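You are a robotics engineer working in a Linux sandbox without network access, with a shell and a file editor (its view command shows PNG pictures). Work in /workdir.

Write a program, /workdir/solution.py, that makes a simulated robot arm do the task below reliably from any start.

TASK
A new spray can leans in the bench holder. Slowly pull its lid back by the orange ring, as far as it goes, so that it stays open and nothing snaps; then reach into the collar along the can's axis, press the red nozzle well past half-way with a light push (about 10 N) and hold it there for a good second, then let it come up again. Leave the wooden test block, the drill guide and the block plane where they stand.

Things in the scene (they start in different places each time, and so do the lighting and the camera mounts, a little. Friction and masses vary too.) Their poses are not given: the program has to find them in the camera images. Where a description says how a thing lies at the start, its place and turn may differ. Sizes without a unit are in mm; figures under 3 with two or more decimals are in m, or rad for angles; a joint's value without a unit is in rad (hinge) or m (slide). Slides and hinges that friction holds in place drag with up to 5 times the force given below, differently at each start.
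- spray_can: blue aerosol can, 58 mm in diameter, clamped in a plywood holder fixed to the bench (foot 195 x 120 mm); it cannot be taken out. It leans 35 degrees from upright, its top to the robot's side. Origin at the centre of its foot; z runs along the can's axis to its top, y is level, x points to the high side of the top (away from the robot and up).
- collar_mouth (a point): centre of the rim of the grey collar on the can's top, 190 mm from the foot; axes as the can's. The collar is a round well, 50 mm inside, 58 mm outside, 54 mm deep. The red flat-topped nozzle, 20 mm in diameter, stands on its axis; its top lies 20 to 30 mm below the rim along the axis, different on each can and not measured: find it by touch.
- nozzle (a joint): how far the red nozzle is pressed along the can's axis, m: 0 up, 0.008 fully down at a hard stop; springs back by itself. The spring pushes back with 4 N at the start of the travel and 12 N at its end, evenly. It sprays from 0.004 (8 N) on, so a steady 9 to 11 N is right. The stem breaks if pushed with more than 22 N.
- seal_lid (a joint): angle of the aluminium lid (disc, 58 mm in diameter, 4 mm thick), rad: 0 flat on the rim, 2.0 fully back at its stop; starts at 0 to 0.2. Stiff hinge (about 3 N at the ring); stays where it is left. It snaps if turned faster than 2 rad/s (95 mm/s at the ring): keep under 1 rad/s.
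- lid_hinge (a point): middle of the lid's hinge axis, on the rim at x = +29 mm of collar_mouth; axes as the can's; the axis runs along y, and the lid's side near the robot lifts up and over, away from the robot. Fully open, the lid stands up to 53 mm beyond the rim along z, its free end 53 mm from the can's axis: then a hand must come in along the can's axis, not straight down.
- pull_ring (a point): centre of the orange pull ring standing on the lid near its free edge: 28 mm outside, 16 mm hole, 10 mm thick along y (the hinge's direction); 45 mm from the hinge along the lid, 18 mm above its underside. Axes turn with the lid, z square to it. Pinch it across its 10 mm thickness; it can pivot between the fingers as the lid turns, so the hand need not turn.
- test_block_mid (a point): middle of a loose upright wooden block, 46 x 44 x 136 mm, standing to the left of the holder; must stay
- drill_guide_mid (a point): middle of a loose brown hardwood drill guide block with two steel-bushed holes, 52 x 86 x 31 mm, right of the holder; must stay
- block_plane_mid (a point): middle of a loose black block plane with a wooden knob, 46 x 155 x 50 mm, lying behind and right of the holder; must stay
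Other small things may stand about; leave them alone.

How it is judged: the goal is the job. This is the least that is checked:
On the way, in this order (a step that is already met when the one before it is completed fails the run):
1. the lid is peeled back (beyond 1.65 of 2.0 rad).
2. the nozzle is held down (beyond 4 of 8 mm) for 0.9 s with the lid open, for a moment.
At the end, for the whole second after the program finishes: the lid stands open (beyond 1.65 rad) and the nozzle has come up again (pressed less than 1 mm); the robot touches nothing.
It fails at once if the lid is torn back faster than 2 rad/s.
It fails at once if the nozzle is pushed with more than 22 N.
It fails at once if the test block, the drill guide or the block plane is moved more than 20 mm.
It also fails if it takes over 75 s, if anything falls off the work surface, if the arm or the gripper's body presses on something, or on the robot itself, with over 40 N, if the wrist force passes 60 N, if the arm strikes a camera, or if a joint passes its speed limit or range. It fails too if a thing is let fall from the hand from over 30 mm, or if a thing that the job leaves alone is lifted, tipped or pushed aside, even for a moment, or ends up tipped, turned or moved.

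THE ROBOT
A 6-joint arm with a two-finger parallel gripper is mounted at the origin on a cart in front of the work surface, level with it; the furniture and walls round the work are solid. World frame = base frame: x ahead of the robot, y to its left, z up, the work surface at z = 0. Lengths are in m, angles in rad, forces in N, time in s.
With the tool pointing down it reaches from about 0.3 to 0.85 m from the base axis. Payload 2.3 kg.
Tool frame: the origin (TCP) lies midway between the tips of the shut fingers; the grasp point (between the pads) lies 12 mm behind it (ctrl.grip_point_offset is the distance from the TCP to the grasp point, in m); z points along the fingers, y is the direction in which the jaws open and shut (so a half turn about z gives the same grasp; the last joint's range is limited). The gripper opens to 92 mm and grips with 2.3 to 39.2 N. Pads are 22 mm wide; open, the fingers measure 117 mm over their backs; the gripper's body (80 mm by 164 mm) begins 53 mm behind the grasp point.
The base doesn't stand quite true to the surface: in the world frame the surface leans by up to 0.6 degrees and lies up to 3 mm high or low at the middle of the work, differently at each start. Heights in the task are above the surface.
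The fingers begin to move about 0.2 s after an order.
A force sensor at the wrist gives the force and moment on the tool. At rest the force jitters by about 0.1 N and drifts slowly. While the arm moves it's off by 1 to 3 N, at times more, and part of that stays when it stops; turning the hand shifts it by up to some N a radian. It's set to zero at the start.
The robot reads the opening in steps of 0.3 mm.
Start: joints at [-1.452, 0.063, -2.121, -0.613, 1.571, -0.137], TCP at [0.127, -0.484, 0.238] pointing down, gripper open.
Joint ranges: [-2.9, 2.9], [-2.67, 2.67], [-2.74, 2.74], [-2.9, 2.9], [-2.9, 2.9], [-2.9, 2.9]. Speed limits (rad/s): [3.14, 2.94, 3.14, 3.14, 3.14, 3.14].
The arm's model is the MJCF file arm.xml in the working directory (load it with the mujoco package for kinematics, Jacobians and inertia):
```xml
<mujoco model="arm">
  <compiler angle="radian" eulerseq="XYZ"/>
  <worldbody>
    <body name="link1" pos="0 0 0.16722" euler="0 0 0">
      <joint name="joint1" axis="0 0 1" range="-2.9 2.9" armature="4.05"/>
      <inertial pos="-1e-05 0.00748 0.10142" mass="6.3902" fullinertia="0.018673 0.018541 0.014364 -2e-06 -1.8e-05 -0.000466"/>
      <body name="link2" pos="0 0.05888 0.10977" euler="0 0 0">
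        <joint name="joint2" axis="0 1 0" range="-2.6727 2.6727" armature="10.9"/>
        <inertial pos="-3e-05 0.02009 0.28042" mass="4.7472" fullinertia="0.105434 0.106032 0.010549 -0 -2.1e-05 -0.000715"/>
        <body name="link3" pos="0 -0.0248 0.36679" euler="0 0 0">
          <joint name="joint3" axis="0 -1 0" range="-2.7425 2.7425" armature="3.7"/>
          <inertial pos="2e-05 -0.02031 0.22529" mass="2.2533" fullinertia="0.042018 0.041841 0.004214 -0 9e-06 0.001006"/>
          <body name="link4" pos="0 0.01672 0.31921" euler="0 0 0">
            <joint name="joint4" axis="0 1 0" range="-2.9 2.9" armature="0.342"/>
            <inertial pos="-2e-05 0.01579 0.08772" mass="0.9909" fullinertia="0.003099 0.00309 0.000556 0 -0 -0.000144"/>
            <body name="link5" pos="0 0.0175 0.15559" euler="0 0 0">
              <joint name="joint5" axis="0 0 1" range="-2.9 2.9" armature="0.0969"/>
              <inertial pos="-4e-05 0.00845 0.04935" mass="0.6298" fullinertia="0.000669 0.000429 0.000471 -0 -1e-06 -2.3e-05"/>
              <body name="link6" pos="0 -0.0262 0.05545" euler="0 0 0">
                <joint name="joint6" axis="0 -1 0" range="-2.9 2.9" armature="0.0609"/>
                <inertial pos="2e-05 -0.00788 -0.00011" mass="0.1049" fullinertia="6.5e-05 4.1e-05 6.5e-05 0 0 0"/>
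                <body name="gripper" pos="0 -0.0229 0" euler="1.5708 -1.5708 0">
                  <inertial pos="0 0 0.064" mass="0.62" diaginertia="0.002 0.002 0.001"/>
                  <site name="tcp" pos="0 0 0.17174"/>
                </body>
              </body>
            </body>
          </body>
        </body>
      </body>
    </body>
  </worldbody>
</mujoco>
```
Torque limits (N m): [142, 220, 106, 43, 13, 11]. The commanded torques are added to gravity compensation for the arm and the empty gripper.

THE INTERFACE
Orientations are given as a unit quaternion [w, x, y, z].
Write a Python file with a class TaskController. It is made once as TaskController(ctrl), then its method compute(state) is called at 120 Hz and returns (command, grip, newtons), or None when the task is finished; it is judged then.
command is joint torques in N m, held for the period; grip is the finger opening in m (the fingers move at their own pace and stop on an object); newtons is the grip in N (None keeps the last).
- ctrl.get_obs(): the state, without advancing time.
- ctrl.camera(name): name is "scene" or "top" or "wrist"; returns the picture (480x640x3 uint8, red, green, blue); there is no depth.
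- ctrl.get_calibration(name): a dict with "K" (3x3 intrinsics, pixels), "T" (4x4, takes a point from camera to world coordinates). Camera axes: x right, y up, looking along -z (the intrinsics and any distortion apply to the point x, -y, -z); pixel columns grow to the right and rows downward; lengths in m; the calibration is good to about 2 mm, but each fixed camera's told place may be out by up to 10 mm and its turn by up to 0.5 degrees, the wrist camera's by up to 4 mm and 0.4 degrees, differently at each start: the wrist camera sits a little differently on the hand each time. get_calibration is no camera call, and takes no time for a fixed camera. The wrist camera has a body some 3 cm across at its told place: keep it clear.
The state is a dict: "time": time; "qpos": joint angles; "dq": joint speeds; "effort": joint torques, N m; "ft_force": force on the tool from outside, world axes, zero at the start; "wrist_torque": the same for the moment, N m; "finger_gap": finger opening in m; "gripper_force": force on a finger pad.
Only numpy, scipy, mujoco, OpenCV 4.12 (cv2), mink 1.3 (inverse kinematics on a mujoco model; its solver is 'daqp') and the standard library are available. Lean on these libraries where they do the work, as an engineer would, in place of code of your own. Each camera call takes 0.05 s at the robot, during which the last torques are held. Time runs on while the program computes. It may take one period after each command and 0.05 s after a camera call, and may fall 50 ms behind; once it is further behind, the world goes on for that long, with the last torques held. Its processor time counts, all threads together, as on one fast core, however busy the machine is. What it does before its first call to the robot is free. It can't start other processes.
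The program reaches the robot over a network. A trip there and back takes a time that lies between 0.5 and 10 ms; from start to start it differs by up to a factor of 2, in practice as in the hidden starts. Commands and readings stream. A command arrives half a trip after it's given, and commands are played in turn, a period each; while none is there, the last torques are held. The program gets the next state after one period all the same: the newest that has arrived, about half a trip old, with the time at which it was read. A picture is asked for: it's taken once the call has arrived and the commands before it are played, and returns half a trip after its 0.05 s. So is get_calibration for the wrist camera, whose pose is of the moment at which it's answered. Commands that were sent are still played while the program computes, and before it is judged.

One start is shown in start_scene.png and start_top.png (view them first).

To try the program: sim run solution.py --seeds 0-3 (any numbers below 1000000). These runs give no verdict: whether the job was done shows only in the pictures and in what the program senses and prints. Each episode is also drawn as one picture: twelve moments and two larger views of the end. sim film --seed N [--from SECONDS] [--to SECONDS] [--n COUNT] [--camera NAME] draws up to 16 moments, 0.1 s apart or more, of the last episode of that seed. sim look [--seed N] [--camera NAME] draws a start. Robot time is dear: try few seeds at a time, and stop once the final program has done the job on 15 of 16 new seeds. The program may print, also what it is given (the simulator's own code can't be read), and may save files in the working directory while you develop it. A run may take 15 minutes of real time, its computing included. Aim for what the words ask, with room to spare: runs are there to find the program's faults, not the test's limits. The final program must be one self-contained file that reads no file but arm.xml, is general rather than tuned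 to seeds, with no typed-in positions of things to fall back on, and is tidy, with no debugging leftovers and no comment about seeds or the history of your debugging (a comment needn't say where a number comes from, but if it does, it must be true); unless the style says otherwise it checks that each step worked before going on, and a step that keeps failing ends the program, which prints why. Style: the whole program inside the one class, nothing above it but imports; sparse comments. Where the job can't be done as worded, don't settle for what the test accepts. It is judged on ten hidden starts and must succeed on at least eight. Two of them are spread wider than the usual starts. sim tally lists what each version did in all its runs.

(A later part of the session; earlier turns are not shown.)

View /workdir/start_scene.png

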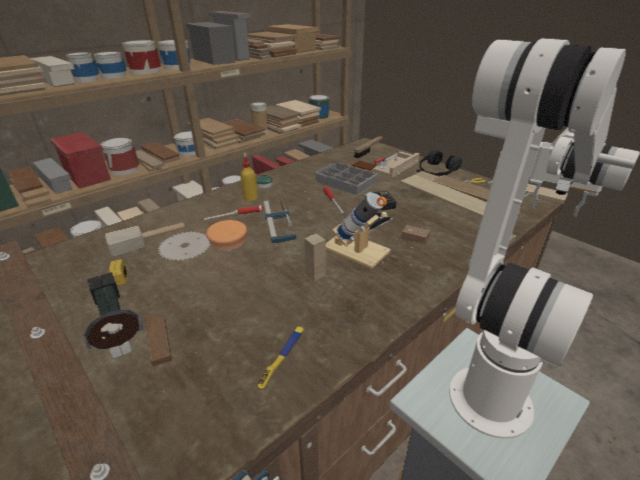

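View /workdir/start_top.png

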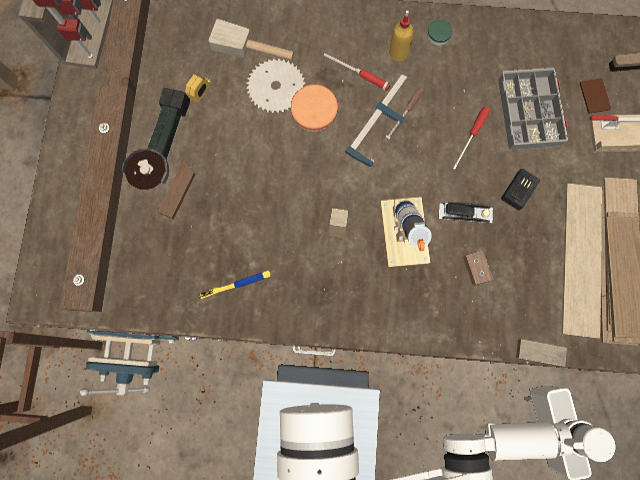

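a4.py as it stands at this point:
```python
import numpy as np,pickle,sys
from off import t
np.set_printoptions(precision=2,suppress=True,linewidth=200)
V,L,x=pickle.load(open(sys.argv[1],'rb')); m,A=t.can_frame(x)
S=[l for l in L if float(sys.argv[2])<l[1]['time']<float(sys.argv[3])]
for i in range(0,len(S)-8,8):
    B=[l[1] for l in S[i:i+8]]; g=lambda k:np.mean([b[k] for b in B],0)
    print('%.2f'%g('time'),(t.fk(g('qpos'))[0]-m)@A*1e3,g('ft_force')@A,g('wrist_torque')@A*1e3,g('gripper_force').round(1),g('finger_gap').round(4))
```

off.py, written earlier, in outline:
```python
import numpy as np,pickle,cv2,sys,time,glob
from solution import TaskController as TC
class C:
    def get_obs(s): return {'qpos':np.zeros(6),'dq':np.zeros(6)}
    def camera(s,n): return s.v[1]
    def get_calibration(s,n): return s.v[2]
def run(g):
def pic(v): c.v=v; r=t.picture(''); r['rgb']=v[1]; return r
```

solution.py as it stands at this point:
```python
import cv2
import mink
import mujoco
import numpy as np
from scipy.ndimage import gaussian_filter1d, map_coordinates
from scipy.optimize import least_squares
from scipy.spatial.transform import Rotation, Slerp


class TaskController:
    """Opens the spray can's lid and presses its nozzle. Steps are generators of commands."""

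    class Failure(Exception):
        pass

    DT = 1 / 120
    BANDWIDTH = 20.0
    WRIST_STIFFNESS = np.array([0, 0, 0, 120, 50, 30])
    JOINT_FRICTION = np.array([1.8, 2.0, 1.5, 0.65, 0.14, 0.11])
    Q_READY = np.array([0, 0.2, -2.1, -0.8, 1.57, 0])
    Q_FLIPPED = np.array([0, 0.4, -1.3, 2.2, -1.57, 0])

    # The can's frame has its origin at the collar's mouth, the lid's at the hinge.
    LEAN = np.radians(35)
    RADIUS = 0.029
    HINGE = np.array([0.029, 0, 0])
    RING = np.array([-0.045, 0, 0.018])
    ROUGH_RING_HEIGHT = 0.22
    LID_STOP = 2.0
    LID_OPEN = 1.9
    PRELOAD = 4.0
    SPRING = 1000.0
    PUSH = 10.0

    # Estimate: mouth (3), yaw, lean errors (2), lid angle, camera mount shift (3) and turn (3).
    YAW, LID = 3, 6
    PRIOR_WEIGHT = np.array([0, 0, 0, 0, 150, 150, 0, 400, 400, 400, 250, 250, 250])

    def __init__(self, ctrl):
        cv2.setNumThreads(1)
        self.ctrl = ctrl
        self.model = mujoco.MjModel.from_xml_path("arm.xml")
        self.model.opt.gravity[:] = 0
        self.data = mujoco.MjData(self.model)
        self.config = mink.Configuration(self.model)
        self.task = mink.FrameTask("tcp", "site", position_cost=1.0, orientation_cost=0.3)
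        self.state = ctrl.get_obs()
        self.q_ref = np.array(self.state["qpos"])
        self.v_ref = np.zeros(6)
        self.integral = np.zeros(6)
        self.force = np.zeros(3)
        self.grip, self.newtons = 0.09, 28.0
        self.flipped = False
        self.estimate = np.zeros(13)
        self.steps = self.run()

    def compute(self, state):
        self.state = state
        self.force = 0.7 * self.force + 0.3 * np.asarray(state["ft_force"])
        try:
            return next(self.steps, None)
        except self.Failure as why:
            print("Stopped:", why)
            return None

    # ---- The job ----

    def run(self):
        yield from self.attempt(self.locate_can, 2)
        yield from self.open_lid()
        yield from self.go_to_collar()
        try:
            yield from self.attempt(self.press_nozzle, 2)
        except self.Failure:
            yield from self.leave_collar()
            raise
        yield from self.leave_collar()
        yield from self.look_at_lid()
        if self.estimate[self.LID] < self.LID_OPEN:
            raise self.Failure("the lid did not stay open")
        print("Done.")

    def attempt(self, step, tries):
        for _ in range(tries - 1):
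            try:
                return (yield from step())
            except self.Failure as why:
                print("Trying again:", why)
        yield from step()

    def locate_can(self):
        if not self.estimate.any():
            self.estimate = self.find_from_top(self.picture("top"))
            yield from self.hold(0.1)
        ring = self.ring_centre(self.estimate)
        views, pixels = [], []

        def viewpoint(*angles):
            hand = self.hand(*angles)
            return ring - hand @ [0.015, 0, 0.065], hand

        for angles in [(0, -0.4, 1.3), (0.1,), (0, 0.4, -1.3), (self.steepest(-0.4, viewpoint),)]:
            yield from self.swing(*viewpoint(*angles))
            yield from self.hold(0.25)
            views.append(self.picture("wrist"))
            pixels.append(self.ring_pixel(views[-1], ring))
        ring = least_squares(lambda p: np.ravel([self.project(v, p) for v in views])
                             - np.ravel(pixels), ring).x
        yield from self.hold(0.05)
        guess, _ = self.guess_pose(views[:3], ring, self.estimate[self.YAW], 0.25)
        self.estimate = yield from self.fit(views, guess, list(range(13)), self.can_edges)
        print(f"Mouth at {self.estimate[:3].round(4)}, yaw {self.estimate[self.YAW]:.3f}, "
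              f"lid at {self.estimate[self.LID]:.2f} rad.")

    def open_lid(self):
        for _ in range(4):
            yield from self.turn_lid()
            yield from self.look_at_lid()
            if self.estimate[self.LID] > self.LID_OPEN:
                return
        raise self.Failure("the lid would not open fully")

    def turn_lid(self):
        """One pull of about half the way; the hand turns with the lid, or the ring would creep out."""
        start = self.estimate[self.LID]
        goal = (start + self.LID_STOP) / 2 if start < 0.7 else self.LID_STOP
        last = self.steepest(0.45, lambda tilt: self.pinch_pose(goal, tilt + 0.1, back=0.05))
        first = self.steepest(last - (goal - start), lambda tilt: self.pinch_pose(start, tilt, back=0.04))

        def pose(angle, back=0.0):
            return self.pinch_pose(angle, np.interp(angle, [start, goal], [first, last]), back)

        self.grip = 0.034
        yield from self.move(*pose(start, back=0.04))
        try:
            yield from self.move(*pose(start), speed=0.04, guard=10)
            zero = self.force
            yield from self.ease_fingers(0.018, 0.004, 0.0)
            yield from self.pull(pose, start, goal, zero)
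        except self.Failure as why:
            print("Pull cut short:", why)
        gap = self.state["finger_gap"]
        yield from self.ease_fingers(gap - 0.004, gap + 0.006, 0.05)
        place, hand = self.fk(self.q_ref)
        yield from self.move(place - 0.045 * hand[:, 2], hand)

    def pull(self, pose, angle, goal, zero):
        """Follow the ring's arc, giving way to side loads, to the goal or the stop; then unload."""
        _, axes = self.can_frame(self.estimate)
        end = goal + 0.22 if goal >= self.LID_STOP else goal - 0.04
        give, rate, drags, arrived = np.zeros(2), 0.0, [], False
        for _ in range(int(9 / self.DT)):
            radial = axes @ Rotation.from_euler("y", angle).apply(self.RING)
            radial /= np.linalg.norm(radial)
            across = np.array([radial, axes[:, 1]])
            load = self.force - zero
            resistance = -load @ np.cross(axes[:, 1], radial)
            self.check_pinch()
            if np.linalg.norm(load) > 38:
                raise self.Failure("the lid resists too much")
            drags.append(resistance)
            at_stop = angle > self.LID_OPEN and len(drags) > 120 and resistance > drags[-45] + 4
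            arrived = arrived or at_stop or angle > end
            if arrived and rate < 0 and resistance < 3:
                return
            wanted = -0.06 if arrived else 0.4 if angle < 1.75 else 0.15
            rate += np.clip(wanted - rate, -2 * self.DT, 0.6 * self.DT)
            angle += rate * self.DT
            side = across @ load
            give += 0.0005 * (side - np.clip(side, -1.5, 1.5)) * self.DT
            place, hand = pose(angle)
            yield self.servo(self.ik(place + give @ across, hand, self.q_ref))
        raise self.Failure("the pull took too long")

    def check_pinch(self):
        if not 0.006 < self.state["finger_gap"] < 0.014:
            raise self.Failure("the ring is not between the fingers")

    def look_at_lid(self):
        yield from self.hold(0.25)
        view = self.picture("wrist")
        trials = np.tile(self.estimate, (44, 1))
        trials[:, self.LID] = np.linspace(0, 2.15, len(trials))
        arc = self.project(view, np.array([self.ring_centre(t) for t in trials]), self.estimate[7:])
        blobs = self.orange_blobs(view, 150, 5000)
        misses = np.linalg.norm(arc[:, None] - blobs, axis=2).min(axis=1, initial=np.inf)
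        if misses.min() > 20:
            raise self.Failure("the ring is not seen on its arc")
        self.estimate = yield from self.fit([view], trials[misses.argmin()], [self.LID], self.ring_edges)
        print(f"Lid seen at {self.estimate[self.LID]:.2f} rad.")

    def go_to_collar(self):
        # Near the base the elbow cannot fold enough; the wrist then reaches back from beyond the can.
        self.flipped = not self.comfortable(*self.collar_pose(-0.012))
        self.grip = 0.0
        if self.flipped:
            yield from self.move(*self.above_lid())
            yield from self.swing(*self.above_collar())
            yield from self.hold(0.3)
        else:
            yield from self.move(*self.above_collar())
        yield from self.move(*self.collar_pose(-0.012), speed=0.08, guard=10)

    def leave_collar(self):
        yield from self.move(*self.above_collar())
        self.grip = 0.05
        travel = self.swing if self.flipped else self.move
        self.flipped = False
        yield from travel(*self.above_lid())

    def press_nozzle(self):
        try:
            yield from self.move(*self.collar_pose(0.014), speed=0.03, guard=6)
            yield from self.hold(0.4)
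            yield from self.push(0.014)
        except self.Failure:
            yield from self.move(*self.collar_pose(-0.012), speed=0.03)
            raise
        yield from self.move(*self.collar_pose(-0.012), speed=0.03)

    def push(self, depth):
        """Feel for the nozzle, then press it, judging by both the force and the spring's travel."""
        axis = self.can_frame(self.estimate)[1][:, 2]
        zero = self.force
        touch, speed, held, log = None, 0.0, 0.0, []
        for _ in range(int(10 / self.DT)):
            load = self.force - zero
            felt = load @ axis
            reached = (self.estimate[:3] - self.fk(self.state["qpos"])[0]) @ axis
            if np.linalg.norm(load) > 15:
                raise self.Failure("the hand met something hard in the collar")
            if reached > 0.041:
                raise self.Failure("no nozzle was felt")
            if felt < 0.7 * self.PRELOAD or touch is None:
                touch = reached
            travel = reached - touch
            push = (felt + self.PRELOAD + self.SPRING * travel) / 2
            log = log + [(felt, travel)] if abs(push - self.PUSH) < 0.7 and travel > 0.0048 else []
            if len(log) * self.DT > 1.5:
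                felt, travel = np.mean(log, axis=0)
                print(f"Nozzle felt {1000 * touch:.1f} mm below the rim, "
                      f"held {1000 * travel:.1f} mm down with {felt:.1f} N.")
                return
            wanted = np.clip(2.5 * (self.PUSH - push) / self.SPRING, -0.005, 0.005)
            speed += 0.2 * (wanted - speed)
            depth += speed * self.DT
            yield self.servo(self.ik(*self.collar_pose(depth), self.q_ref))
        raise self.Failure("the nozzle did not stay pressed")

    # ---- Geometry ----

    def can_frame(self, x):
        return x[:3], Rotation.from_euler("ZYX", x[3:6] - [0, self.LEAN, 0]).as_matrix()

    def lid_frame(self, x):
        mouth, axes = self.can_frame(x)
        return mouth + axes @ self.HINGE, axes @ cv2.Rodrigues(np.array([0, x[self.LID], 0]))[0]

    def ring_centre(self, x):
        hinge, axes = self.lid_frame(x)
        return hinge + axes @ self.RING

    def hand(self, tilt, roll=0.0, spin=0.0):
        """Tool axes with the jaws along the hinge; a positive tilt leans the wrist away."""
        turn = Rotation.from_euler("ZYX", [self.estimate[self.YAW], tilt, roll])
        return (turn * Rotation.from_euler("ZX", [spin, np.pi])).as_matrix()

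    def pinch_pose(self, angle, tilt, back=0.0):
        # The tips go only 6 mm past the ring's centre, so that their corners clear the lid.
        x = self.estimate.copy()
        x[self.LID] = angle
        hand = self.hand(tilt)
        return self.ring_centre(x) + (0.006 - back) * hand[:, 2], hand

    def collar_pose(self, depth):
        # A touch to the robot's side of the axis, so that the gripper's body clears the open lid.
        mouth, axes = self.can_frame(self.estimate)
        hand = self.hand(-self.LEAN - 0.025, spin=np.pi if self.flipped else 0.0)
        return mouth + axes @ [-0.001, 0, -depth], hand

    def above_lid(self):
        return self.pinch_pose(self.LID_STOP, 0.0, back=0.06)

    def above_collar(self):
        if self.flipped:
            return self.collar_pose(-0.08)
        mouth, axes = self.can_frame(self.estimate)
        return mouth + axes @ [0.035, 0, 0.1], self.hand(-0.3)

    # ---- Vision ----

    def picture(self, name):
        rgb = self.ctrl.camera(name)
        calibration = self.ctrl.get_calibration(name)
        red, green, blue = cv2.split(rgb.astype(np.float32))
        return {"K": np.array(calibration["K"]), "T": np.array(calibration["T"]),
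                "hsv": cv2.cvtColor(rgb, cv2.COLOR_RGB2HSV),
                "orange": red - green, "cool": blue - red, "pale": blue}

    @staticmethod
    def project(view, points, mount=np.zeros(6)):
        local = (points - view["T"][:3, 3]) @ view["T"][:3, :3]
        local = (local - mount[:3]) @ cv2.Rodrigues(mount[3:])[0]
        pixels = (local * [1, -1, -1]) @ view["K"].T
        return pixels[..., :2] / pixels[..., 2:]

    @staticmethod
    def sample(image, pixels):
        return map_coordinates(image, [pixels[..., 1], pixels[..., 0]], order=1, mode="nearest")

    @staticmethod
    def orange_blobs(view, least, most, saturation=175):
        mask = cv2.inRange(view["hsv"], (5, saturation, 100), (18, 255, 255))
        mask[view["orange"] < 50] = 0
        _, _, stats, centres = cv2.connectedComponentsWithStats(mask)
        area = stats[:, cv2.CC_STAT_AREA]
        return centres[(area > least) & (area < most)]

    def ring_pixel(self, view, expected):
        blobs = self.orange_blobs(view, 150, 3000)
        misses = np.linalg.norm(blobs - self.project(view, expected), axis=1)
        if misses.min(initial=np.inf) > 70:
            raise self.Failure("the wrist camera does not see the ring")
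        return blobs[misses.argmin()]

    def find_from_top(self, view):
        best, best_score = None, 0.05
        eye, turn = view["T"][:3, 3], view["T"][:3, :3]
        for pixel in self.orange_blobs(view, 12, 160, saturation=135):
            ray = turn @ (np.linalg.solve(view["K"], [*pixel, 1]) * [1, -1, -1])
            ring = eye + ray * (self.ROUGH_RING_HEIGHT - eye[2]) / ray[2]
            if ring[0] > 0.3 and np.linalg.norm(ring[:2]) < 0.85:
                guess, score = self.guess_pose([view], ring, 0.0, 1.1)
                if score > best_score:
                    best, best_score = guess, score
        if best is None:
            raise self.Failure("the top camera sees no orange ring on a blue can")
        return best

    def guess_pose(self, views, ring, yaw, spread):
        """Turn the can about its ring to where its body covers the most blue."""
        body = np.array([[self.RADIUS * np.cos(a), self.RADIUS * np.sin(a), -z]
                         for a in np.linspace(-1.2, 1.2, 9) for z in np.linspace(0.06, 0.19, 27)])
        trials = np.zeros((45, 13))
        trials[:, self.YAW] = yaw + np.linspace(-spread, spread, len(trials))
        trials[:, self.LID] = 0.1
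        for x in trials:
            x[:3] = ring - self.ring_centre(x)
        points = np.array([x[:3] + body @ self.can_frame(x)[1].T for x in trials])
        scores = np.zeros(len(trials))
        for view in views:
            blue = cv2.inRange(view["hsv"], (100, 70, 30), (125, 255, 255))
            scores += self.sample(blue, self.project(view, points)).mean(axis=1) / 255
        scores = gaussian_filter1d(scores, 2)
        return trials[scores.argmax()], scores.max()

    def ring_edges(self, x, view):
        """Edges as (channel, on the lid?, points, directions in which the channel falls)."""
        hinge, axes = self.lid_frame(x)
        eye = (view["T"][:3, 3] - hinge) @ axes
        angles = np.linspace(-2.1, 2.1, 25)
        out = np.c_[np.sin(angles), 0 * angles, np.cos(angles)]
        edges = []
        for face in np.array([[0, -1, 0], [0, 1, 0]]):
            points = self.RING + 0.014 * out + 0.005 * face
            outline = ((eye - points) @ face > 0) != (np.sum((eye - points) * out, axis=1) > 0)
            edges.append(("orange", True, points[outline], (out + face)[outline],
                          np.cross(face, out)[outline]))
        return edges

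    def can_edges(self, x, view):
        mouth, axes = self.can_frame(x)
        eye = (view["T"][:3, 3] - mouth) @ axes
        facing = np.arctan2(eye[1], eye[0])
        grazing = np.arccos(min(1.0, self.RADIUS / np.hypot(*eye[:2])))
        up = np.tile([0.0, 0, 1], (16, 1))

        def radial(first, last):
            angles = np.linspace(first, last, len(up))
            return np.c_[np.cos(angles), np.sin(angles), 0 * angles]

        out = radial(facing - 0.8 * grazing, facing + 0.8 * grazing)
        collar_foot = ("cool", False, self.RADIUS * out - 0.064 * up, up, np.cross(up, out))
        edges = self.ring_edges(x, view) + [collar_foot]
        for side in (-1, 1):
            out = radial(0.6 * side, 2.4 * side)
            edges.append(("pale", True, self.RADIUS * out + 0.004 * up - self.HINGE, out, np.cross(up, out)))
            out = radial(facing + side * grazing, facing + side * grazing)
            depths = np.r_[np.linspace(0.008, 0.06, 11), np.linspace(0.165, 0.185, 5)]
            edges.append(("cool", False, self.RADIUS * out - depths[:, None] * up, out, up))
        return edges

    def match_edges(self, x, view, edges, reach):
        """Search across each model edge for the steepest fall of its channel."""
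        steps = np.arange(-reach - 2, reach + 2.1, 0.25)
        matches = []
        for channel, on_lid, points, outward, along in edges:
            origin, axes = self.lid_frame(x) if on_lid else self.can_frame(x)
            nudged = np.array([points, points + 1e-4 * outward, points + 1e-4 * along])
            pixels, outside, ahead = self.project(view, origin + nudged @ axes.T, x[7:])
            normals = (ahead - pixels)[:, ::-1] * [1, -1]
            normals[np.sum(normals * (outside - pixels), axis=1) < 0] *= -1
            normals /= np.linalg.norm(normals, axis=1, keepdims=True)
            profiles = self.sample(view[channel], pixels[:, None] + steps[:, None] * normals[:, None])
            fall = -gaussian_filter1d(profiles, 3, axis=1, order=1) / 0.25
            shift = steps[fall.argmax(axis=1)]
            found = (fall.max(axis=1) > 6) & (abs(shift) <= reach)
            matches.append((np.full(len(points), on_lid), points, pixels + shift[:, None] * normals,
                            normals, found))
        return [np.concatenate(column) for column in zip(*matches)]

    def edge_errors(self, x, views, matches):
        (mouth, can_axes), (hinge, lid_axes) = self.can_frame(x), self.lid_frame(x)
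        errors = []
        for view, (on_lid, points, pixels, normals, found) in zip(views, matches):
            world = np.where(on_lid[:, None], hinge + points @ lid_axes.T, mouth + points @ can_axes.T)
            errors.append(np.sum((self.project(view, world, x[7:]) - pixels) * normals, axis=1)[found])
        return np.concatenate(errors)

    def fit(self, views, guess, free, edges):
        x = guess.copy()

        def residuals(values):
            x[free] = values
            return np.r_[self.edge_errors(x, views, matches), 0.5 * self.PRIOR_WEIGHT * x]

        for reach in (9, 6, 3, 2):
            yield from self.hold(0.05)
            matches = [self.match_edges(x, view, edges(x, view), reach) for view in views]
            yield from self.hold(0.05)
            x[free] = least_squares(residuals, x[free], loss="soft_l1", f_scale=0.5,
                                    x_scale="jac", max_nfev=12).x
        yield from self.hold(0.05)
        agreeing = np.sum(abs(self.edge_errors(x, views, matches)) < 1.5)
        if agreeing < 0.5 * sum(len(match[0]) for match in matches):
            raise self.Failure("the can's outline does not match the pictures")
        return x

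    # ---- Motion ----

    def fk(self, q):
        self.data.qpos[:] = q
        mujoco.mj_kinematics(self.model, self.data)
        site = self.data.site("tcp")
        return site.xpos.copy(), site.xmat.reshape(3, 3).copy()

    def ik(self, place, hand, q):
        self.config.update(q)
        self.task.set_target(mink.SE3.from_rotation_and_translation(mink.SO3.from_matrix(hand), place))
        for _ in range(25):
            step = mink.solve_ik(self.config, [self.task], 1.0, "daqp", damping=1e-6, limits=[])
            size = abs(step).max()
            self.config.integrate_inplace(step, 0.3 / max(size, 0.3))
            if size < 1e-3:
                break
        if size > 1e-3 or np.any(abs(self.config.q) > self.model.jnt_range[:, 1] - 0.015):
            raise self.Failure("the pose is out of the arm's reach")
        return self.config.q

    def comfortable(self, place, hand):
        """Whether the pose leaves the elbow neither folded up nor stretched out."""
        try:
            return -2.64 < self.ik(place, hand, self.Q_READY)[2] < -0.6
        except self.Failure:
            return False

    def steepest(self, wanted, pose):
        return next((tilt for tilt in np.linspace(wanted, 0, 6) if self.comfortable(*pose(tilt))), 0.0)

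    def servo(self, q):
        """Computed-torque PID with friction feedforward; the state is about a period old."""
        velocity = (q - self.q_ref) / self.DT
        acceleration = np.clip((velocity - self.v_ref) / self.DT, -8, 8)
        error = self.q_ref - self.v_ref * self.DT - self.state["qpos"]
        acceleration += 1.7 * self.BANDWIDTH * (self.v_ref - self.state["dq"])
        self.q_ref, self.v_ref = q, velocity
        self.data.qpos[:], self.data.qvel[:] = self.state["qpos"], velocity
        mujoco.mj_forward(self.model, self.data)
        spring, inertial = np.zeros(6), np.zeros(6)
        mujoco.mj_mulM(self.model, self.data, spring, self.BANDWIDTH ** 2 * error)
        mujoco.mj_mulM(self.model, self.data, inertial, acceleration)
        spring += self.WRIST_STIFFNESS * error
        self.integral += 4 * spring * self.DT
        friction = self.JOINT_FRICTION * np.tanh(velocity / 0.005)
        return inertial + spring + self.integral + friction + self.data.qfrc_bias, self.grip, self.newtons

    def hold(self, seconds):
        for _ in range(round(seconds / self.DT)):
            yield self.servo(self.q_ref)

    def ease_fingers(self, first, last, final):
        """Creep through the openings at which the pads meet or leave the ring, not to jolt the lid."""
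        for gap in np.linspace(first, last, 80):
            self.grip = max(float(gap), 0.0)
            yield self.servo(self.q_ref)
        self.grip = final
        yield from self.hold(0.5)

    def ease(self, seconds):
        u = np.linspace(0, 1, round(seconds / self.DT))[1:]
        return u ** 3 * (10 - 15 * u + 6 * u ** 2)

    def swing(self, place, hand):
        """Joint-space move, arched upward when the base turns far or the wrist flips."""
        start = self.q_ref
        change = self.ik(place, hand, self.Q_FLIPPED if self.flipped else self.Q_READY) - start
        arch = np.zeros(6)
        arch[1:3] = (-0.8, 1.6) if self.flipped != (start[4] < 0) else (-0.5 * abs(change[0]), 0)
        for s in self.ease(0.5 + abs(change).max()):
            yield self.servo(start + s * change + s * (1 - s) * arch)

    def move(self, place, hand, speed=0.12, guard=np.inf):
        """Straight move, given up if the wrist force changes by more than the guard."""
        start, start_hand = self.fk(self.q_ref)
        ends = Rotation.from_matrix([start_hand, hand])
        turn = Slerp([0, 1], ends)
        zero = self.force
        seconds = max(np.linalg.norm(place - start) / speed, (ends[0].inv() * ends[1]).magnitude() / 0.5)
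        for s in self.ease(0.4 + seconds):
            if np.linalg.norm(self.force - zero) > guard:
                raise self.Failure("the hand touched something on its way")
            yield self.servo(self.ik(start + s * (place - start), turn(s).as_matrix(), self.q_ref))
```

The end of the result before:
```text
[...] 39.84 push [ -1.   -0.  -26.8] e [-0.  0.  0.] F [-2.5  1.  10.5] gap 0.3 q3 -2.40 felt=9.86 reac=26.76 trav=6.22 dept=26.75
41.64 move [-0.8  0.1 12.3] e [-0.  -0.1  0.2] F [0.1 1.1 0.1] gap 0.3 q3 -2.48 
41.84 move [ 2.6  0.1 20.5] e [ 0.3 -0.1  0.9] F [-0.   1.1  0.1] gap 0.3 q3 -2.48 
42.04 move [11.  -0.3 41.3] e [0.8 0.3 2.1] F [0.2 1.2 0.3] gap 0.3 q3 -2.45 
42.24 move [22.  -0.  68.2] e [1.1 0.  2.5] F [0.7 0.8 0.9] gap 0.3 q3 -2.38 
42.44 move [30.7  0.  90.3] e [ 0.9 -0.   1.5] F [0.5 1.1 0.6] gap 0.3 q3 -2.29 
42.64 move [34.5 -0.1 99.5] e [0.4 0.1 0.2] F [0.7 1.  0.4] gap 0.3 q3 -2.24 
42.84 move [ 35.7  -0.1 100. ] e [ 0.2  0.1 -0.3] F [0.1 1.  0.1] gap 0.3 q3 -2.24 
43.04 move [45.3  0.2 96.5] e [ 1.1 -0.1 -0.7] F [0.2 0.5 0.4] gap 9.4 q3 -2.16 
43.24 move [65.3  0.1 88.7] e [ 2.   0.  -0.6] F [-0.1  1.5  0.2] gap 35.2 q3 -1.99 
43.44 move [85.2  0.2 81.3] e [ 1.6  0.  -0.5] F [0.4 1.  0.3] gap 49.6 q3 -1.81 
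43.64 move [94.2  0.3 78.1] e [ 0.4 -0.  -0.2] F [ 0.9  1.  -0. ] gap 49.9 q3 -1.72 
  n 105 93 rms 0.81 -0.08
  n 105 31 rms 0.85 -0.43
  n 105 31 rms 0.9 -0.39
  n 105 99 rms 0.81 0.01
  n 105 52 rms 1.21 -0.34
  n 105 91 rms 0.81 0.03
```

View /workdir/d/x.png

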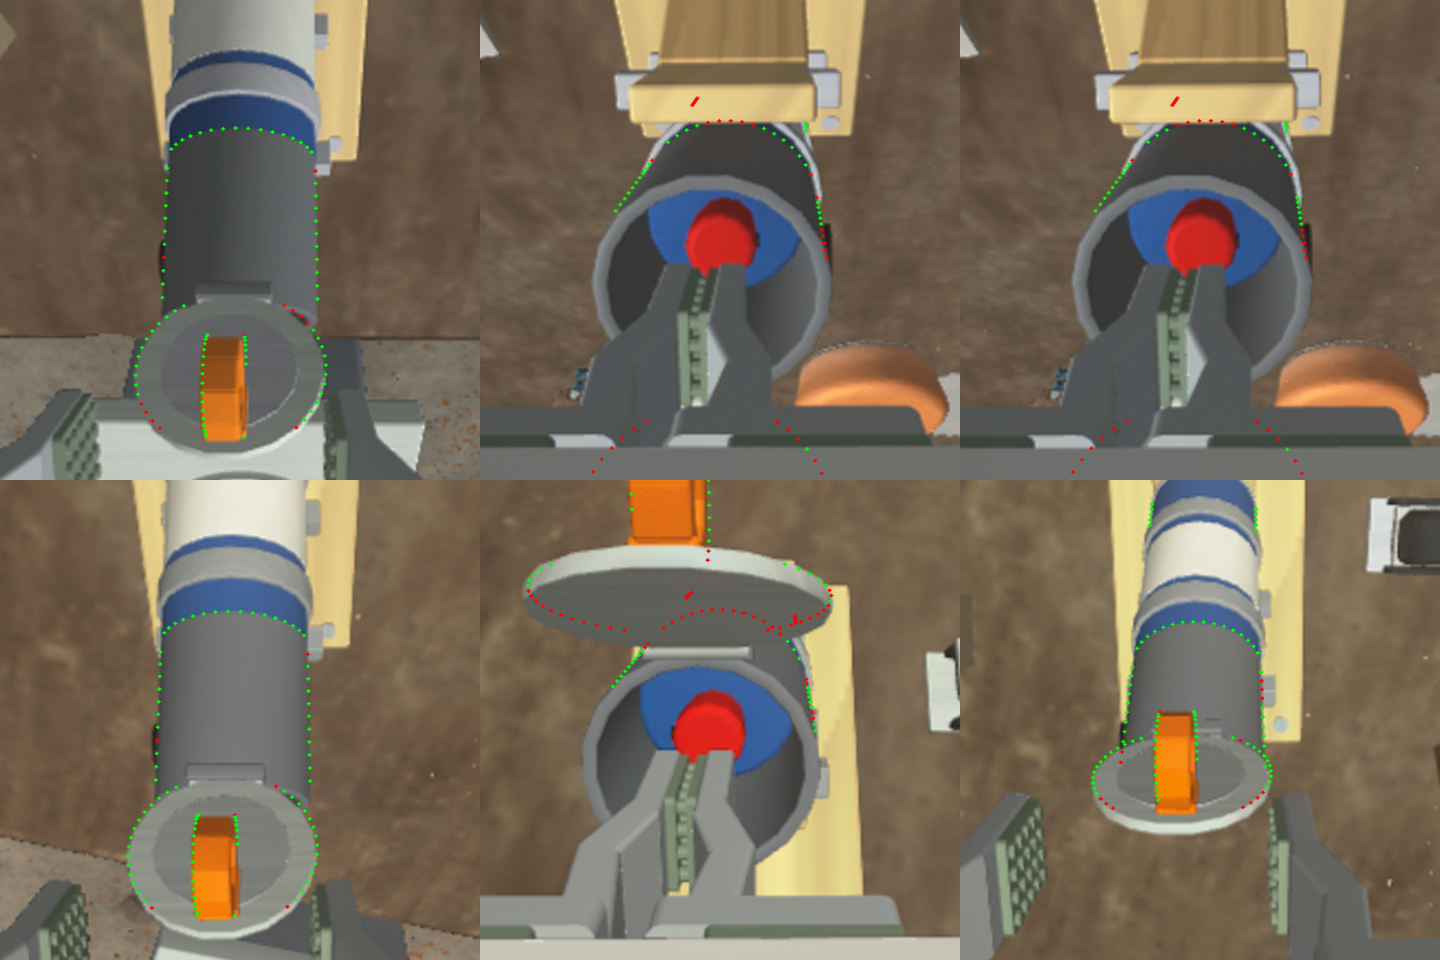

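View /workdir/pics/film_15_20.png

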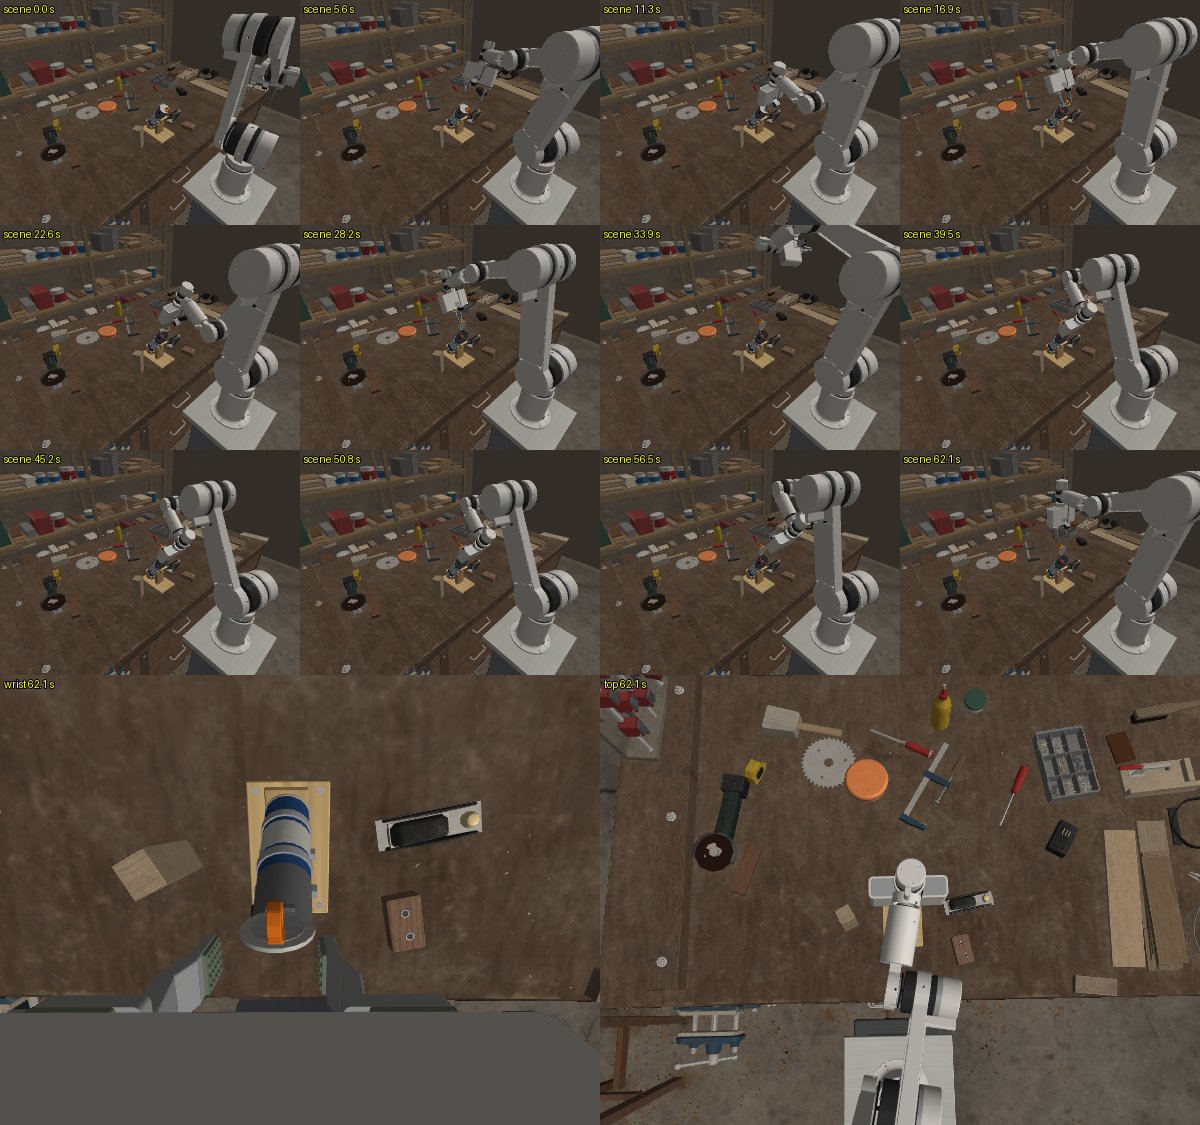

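```bash
cd /workdir; python3 a4.py d/r_449_-19.pkl 41.9 45.6; sim film --seed 20 --from 37.5 --to 44 --n 2 --camera scene;  sim film --seed 20 --from 40 --to 44 --n 2 --camera wrist
```

```text
41.94 [ -1.     0.02 -26.73] [ 0.91 -1.05 -0.07] [ -2.61 328.03 -36.29] 0.0 0.0003
42.00 [ -0.98   0.01 -27.06] [ 0.91 -1.05  0.03] [  0.82 329.93 -34.48] 0.0 0.0003
42.07 [ -1.    -0.   -27.35] [ 1.18 -0.99  1.77] [-25.47 219.06 -34.06] 1.0 0.0003
42.14 [ -1.01  -0.   -27.55] [ 1.41 -1.12  3.78] [-34.64 154.38 -31.28] 2.0 0.0003
42.20 [ -1.02   0.   -27.78] [ 2.19 -1.5   4.21] [-92.24  20.12 -28.23] 2.1 0.0003
42.27 [ -1.03  -0.   -28.05] [ 2.25 -1.35  4.38] [-77.52 -32.57 -26.61] 2.2 0.0003
42.34 [ -1.03  -0.   -28.42] [ 2.35 -1.24  4.71] [-89.01  -3.1  -30.78] 2.4 0.0003
42.40 [ -1.03  -0.01 -28.81] [ 2.88 -1.27  5.1 ] [-106.51  -57.81  -35.94] 2.6 0.0003
42.47 [ -1.03  -0.01 -29.18] [ 2.86 -1.27  5.38] [-97.1  -70.42 -30.35] 2.7 0.0003
42.54 [ -1.04  -0.01 -29.52] [ 2.94 -1.34  5.84] [-121.56 -108.71  -34.32] 2.9 0.0003
42.60 [ -1.04  -0.01 -29.88] [ 3.15 -1.34  6.24] [-122.53 -136.34  -32.23] 3.1 0.0003
42.67 [ -1.06  -0.01 -30.2 ] [ 2.76 -1.53  8.14] [-151.32 -283.3   -31.16] 3.2 0.0003
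42.74 [ -1.12  -0.   -30.39] [ 1.7  -1.69 12.02] [-202.25 -567.01   -5.66] 3.3 0.0003
42.80 [ -1.18   0.01 -30.47] [ 1.42 -1.73 12.84] [-202.78 -648.95   -3.5 ] 3.3 0.0003
42.87 [ -1.18   0.01 -30.48] [ 1.47 -1.68 12.9 ] [-199.32 -655.51   -0.77] 3.3 0.0003
42.94 [ -1.18   0.01 -30.48] [ 1.47 -1.65 12.96] [-205.55 -667.02   -2.24] 3.3 0.0003
43.00 [ -1.19   0.01 -30.5 ] [ 1.67 -1.66 12.74] [-202.86 -662.83   -5.85] 3.4 0.0003
43.07 [ -1.23   0.01 -30.53] [ 1.92 -1.67 12.67] [-192.06 -680.25   -8.11] 3.4 0.0003
43.14 [ -1.27   0.02 -30.57] [ 2.16 -1.59 12.37] [-182.31 -702.01   -2.15] 3.4 0.0003
43.20 [ -1.32   0.02 -30.64] [ 2.35 -1.57 12.15] [-171.24 -717.84   -6.47] 3.4 0.0003
43.27 [ -1.36   0.03 -30.73] [ 1.4  -1.91 12.85] [-227.72 -682.98  -11.42] 3.5 0.0003
43.34 [ -1.38   0.04 -30.74] [ 1.41 -2.13 13.11] [-259.48 -669.08  -10.97] 3.5 0.0003
43.40 [ -1.38   0.03 -30.74] [ 1.43 -2.05 13.06] [-237.45 -677.62   -7.7 ] 3.5 0.0003
43.47 [ -1.38   0.03 -30.74] [ 1.41 -2.05 12.99] [-231.14 -678.62  -10.43] 3.5 0.0003
43.54 [ -1.37   0.03 -30.76] [ 0.87 -1.86 13.41] [-219.31 -618.14  -12.48] 3.5 0.0003
43.60 [ -1.37   0.03 -30.76] [ 0.66 -1.92 13.41] [-204.56 -597.12  -11.61] 3.5 0.0003
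43.67 [ -1.37   0.03 -30.76] [ 0.55 -1.9  13.35] [-211.49 -578.77   -6.82] 3.5 0.0003
43.74 [ -1.36   0.03 -30.75] [ 0.06 -1.92 12.71] [-202.08 -461.43  -10.18] 3.5 0.0003
43.80 [ -1.35   0.03 -30.76] [-0.9  -1.69 13.05] [-170.26 -332.91  -11.95] 3.5 0.0003
43.87 [ -1.34   0.03 -30.75] [-1.91 -1.68 11.66] [-167.    -85.19   -9.73] 3.5 0.0003
43.94 [ -1.33   0.02 -30.76] [-2.98 -1.71 12.77] [-161.87   -9.97  -27.33] 3.5 0.0003
44.00 [ -1.33   0.02 -30.75] [-3.35 -1.75 11.98] [-136.    107.98  -27.57] 3.5 0.0003
44.07 [ -1.33   0.02 -30.75] [-3.57 -1.72 11.78] [-150.33  158.81  -21.3 ] 3.5 0.0003
44.14 [ -1.32   0.02 -30.76] [-4.15 -1.72 12.54] [-147.36  185.53  -12.42] 3.5 0.0003
44.20 [ -1.32   0.02 -30.76] [-4.17 -1.78 12.51] [-157.1   194.93  -22.82] 3.5 0.0003
44.27 [ -1.32   0.02 -30.75] [-4.31 -1.78 12.03] [-146.59  244.07  -21.58] 3.5 0.0003
44.34 [ -1.32   0.02 -30.76] [-4.59 -1.77 12.48] [-136.85  269.41  -25.62] 3.5 0.0003
44.40 [ -1.31   0.02 -30.76] [-4.98 -1.67 12.6 ] [-125.44  317.87  -18.37] 3.5 0.0003
44.47 [ -1.31   0.02 -30.76] [-5.04 -1.64 12.65] [-123.98  335.97  -23.12] 3.5 0.0003
44.54 [ -1.31   0.02 -30.76] [-5.03 -1.63 12.59] [-125.7   329.76  -19.43] 3.5 0.0003
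44.60 [ -1.31   0.02 -30.76] [-5.11 -1.51 12.5 ] [-123.98  339.56  -24.79] 3.5 0.0003
44.67 [ -1.31   0.02 -30.77] [-5.73 -1.49 13.05] [-101.8   407.92  -21.06] 3.5 0.0003
44.74 [ -1.3    0.02 -30.76] [-6.15 -1.43 12.45] [-98.04 501.18 -17.96] 3.5 0.0003
44.80 [ -1.3    0.02 -30.76] [-6.13 -1.47 12.41] [-94.49 513.74 -24.  ] 3.5 0.0003
44.87 [ -1.3    0.02 -30.77] [-6.66 -1.37 13.15] [-77.52 553.42 -19.15] 3.5 0.0003
44.94 [ -1.29   0.02 -30.77] [-6.88 -1.31 12.93] [-76.61 593.14 -21.32] 3.5 0.0003
45.00 [ -1.27   0.01 -30.73] [-8.09 -1.21  9.94] [-51.38 958.84 -19.55] 3.5 0.0003
45.07 [ -1.21   0.02 -30.56] [-6.28 -1.45  8.12] [ -99.51 1130.74  -34.42] 3.5 0.0003
45.14 [ -1.1    0.04 -30.2 ] [-5.08 -1.72  6.72] [-168.97 1440.3   -47.04] 3.3 0.0003
45.20 [ -0.94   0.06 -29.66] [-4.96 -1.46  5.9 ] [-125.35 1472.05  -51.88] 3.1 0.0003
45.27 [ -0.65   0.04 -28.88] [-4.34 -0.41  5.31] [  78.17 1312.97  -45.73] 2.7 0.0003
45.34 [ -0.16   0.   -27.85] [-3.49 -0.46  4.06] [  76.87 1125.98  -36.36] 2.1 0.0003
45.40 [  0.7   -0.08 -26.6 ] [ 0.79 -1.06 -0.29] [  3.26 331.29 -32.72] 0.0 0.0003
45.47 [  1.45  -0.29 -24.99] [ 1.   -0.81 -0.58] [-12.88 327.46 -33.31] 0.0 0.0003
45.54 [  1.32  -0.42 -22.54] [ 0.83 -1.05 -0.31] [ -1.61 323.1  -31.88] 0.0 0.0003
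picture: /workdir/pics/part_1_20.png
picture: /workdir/pics/part_2_20.png
```

```bash
cd /workdir; python3 - <<'E'
s=open('solution.py').read()
def rep(a,b):
    global s
    assert s.count(a)==1,a
    s=s.replace(a,b)
a=s.index("    def collar_pose"); b=s.index("    def above_lid")
s=s[:a]+'''    def collar_pose(self, depth):
        # Slightly to the robot's side of the axis, so that the gripper's body clears the open lid;
        # more so with the wrist flipped, when the body's thicker side faces the lid.
        shift, lean, spin = (0.0025, 0.09, np.pi) if self.flipped else (0.001, 0.025, 0.0)
        mouth, axes = self.can_frame(self.estimate)
        return mouth - axes @ [shift, 0, depth], self.hand(-self.LEAN - lean, spin=spin)

'''+s[b:]
rep("np.interp(angle, [start, goal], [first, last])","first + (last - first) * (angle - start) / (goal - start)")
rep('''                          np.cross(face, out)[outline]))
''','''                          np.cross(face, out)[outline]))
        sight = (eye - self.RING)[::2]
        side = np.tile([0.0, 1, 0], (7, 1))
        for angle in np.arctan2(*sight) + np.arccos(0.014 / np.hypot(*sight)) * np.array([-1, 1]):
            if abs(angle) < 2.0:
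                out = np.tile([np.sin(angle), 0, np.cos(angle)], (7, 1))
                points = self.RING + 0.014 * out + np.linspace(-0.003, 0.003, 7)[:, None] * side
                edges.append(("orange", True, points, out, side))
''')
rep('''"""Edges as (channel, on the lid?, points, directions in which the channel falls)."""''','''"""Edges as (channel, on the lid?, points, directions in which the channel falls, tangents)."""''')
open('solution.py','w').write(s)
E
cat > lid.py <<'E'
from off import *
for f in sys.argv[1:]:
    V,L,x=pickle.load(open(f,'rb')); print(f)
    for v in V[5:]:
        t.estimate=x.copy(); c.v=v
        try:
            for _ in t.look_at_lid(): pass
        except t.Failure as e: print(e)
E
python3 lid.py d/r_*.pkl; cat solution.py wrap.txt | sed 's/PUSH = 10.0/PUSH = 11.4/' > dev.py; sim run dev.py --seeds 20
```

```text
d/r_449_-19.pkl
Lid seen at 1.02 rad.
Lid seen at 1.98 rad.
the ring is not seen on its arc
the ring is not seen on its arc
d/r_452_-91.pkl
Lid seen at 1.00 rad.
Lid seen at 1.99 rad.
d/r_512_177.pkl
Lid seen at 1.06 rad.
Lid seen at 1.99 rad.
the can's outline does not match the pictures
Lid seen at 1.97 rad.
d/r_578_-166.pkl
Lid seen at 2.00 rad.
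Lid seen at 2.01 rad.
seed 20: ran (53.88 s, 0.19 s of it while the program computed)
  peaks (forces smoothed over 0.04 s; joint_speed as a share of its limit): {'wrist_N': 21.7, 'joint_speed': 0.52}
  printed:
    Mouth at [ 0.4489 -0.019   0.2057], yaw 0.007, lid at 0.00 rad.
    Lid seen at 1.02 rad.
    Lid seen at 2.00 rad.
    Nozzle felt 27.6 mm below the rim, held 6.1 mm down with 12.7 N.
    Lid seen at 2.01 rad.
    Done.
    d/r_448_-18.pkl [0.4489, -0.019, 0.2057, 0.0073, -0.0084, 0.0029, 2.0054, 0.0003, 0.0001, -0.0009, 0.0034, -0.0006, 0.0007]
seed 20 drawn, picture: /workdir/pics/film_16_20.png
1 run
```

```bash
cd /workdir; python3 a4.py d/r_448_-18.pkl 41.9 46
```

```text
41.94 [ -2.5   -0.01 -26.77] [ 0.9  -1.06 -0.  ] [ -0.27 352.27 -39.02] 0.0 0.0003
42.00 [ -2.5   -0.02 -27.11] [ 0.87 -1.06  0.09] [ -6.61 350.8  -31.48] 0.0 0.0003
42.07 [ -2.51  -0.02 -27.43] [ 0.78 -0.96  0.48] [-14.81 312.65 -31.19] 0.3 0.0003
42.14 [ -2.53  -0.01 -27.66] [ 1.51 -1.32  3.63] [-66.64 116.23 -38.59] 1.8 0.0003
42.20 [ -2.54  -0.01 -27.86] [ 1.87 -1.54  4.16] [-88.36  66.29 -36.47] 1.9 0.0003
42.27 [ -2.55  -0.02 -28.13] [ 1.9  -1.31  4.31] [-63.98   4.2  -32.61] 2.1 0.0003
42.34 [ -2.54  -0.01 -28.48] [ 2.06 -1.35  4.62] [-103.19    7.85  -41.31] 2.2 0.0003
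42.40 [ -2.54  -0.01 -28.86] [ 2.43 -1.36  5.  ] [-113.29   -9.97  -36.91] 2.4 0.0003
42.47 [ -2.55  -0.01 -29.23] [ 2.43 -1.43  5.28] [-118.6   -23.63  -42.75] 2.6 0.0003
42.54 [ -2.55  -0.02 -29.58] [ 2.47 -1.39  5.73] [-115.92  -62.57  -41.89] 2.8 0.0003
42.60 [ -2.55  -0.02 -29.92] [ 2.56 -1.45  6.12] [-131.1   -68.19  -39.87] 2.9 0.0003
42.67 [ -2.55  -0.02 -30.27] [ 2.61 -1.49  6.5 ] [-134.62  -91.23  -42.15] 3.1 0.0003
42.74 [ -2.56  -0.02 -30.62] [ 2.83 -1.41  6.84] [-146.46 -126.23  -38.29] 3.3 0.0003
42.80 [ -2.56  -0.02 -30.96] [ 2.85 -1.52  7.01] [-155.7  -141.42  -41.5 ] 3.4 0.0003
42.87 [ -2.56  -0.02 -31.3 ] [ 3.02 -1.61  7.49] [-155.6  -171.02  -44.75] 3.6 0.0003
42.94 [ -2.56  -0.02 -31.63] [ 3.04 -1.66  7.74] [-175.32 -191.66  -43.02] 3.7 0.0003
43.00 [ -2.56  -0.02 -31.97] [ 3.16 -1.78  8.05] [-178.58 -194.2   -43.95] 3.9 0.0003
43.07 [ -2.56  -0.02 -32.29] [ 3.28 -1.95  8.55] [-200.62 -203.41  -45.61] 4.1 0.0003
43.14 [ -2.57  -0.02 -32.64] [ 3.35 -2.02  8.8 ] [-199.97 -239.47  -41.94] 4.2 0.0003
43.20 [ -2.57  -0.03 -32.98] [ 3.23 -1.94  9.12] [-196.35 -247.2   -41.5 ] 4.4 0.0003
43.27 [ -2.57  -0.03 -33.3 ] [ 3.05 -1.91  9.48] [-206.99 -270.35  -47.3 ] 4.5 0.0003
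43.34 [ -2.58  -0.03 -33.6 ] [ 3.4  -2.13 10.39] [-229.71 -336.38  -46.64] 4.8 0.0003
43.40 [ -2.59  -0.03 -33.77] [ 4.19 -2.21 12.83] [-245.48 -526.24  -48.56] 6.1 0.0003
43.47 [ -2.59  -0.03 -33.78] [ 4.13 -2.2  13.22] [-239.75 -515.3   -42.24] 6.3 0.0003
43.54 [ -2.59  -0.03 -33.78] [ 4.19 -2.14 13.23] [-241.14 -521.32  -45.99] 6.3 0.0003
43.60 [ -2.59  -0.03 -33.78] [ 4.19 -2.22 13.14] [-243.24 -515.71  -48.03] 6.3 0.0003
43.67 [ -2.59  -0.03 -33.78] [ 4.14 -2.2  13.21] [-242.72 -516.11  -45.58] 6.3 0.0003
43.74 [ -2.59  -0.03 -33.78] [ 4.21 -2.24 13.21] [-243.75 -519.84  -47.98] 6.3 0.0003
43.80 [ -2.59  -0.03 -33.78] [ 4.18 -2.18 13.21] [-240.76 -523.39  -49.29] 6.3 0.0003
43.87 [ -2.59  -0.03 -33.78] [ 4.25 -2.16 13.17] [-249.11 -514.84  -45.86] 6.3 0.0003
43.94 [ -2.59  -0.03 -33.78] [ 4.11 -2.18 13.15] [-241.72 -512.39  -52.55] 6.3 0.0003
44.00 [ -2.58  -0.03 -33.78] [ 4.07 -2.27 13.11] [-243.16 -486.38  -47.47] 6.3 0.0003
44.07 [ -2.57  -0.03 -33.76] [ 3.64 -2.18 12.49] [-229.87 -376.32  -43.6 ] 6.0 0.0003
44.14 [ -2.57  -0.03 -33.75] [ 3.25 -2.17 12.19] [-224.23 -315.64  -46.2 ] 5.9 0.0003
44.20 [ -2.57  -0.03 -33.75] [ 3.27 -2.16 12.21] [-223.86 -321.69  -42.61] 5.9 0.0003
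44.27 [ -2.57  -0.03 -33.75] [ 3.33 -2.16 12.11] [-226.48 -326.77  -52.83] 5.9 0.0003
44.34 [ -2.57  -0.03 -33.75] [ 3.31 -2.19 12.23] [-220.21 -315.8   -49.18] 5.9 0.0003
44.40 [ -2.57  -0.03 -33.75] [ 3.3  -2.15 12.16] [-226.49 -322.47  -40.42] 5.9 0.0003
44.47 [ -2.57  -0.03 -33.75] [ 3.29 -2.12 12.29] [-222.96 -324.47  -46.4 ] 5.9 0.0003
44.54 [ -2.57  -0.03 -33.75] [ 3.31 -2.1  12.23] [-223.77 -322.09  -44.6 ] 5.9 0.0003
44.60 [ -2.56  -0.03 -33.76] [ 3.13 -1.91 12.37] [-210.43 -284.16  -45.7 ] 6.0 0.0003
44.67 [ -2.56  -0.03 -33.77] [ 2.76 -1.9  12.79] [-187.88 -219.63  -51.52] 6.2 0.0003
44.74 [ -2.56  -0.03 -33.77] [ 2.72 -1.87 12.85] [-185.59 -219.41  -41.14] 6.2 0.0003
44.80 [ -2.56  -0.03 -33.77] [ 2.75 -1.9  12.78] [-194.62 -222.78  -48.95] 6.2 0.0003
44.87 [ -2.56  -0.03 -33.77] [ 2.79 -1.92 12.87] [-190.31 -225.23  -47.88] 6.2 0.0003
44.94 [ -2.56  -0.03 -33.77] [ 2.77 -1.9  12.85] [-196.7  -223.99  -47.86] 6.2 0.0003
45.00 [ -2.57  -0.03 -33.76] [ 3.15 -2.   12.63] [-212.21 -307.69  -46.18] 6.1 0.0003
45.07 [ -2.58  -0.02 -33.66] [ 3.56 -2.43 10.65] [-278.98 -348.49  -52.6 ] 5.0 0.0003
45.14 [ -2.56   0.   -33.35] [ 3.22 -3.12  9.59] [-420.29 -236.31  -70.29] 4.6 0.0003
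45.20 [ -2.52   0.01 -32.81] [ 1.61 -3.2   8.87] [-444.41  101.58  -71.26] 4.4 0.0003
45.27 [ -2.47   0.   -32.05] [-0.49 -2.61  8.23] [-337.21  483.99  -60.2 ] 4.1 0.0003
45.34 [ -2.47  -0.02 -30.84] [-0.47 -1.65  6.81] [-148.53  473.3   -44.3 ] 3.5 0.0003
45.40 [ -2.44  -0.01 -29.19] [-0.78 -1.72  5.04] [-133.51  582.04  -48.25] 2.7 0.0003
45.47 [ -2.26   0.02 -27.28] [ 0.06 -1.02  1.19] [-40.36 488.54 -34.85] 0.8 0.0003
45.54 [ -1.51   0.15 -25.4 ] [ 0.82 -1.01 -0.32] [-10.49 349.1  -36.65] 0.0 0.0003
45.60 [ -1.4    0.1  -22.84] [ 0.5  -0.9  -0.56] [ -5.01 348.23 -34.6 ] 0.0 0.0003
45.67 [ -1.71   0.01 -19.83] [ 0.49 -0.76 -0.41] [ -5.1  352.94 -35.09] 0.0 0.0003
45.74 [ -1.95   0.01 -16.72] [ 0.69 -0.55 -0.17] [ -2.55 354.45 -36.01] 0.0 0.0003
45.80 [ -2.09   0.   -13.62] [ 0.97 -0.6  -0.37] [ -0.29 353.57 -34.28] 0.0 0.0003
45.87 [ -2.2   -0.01 -10.55] [ 0.72 -1.   -0.48] [ -6.78 355.95 -33.8 ] 0.0 0.0003
45.94 [-2.28  0.01 -7.5 ] [ 0.59 -1.03 -0.69] [  2.86 355.09 -33.03] 0.0 0.0003
```

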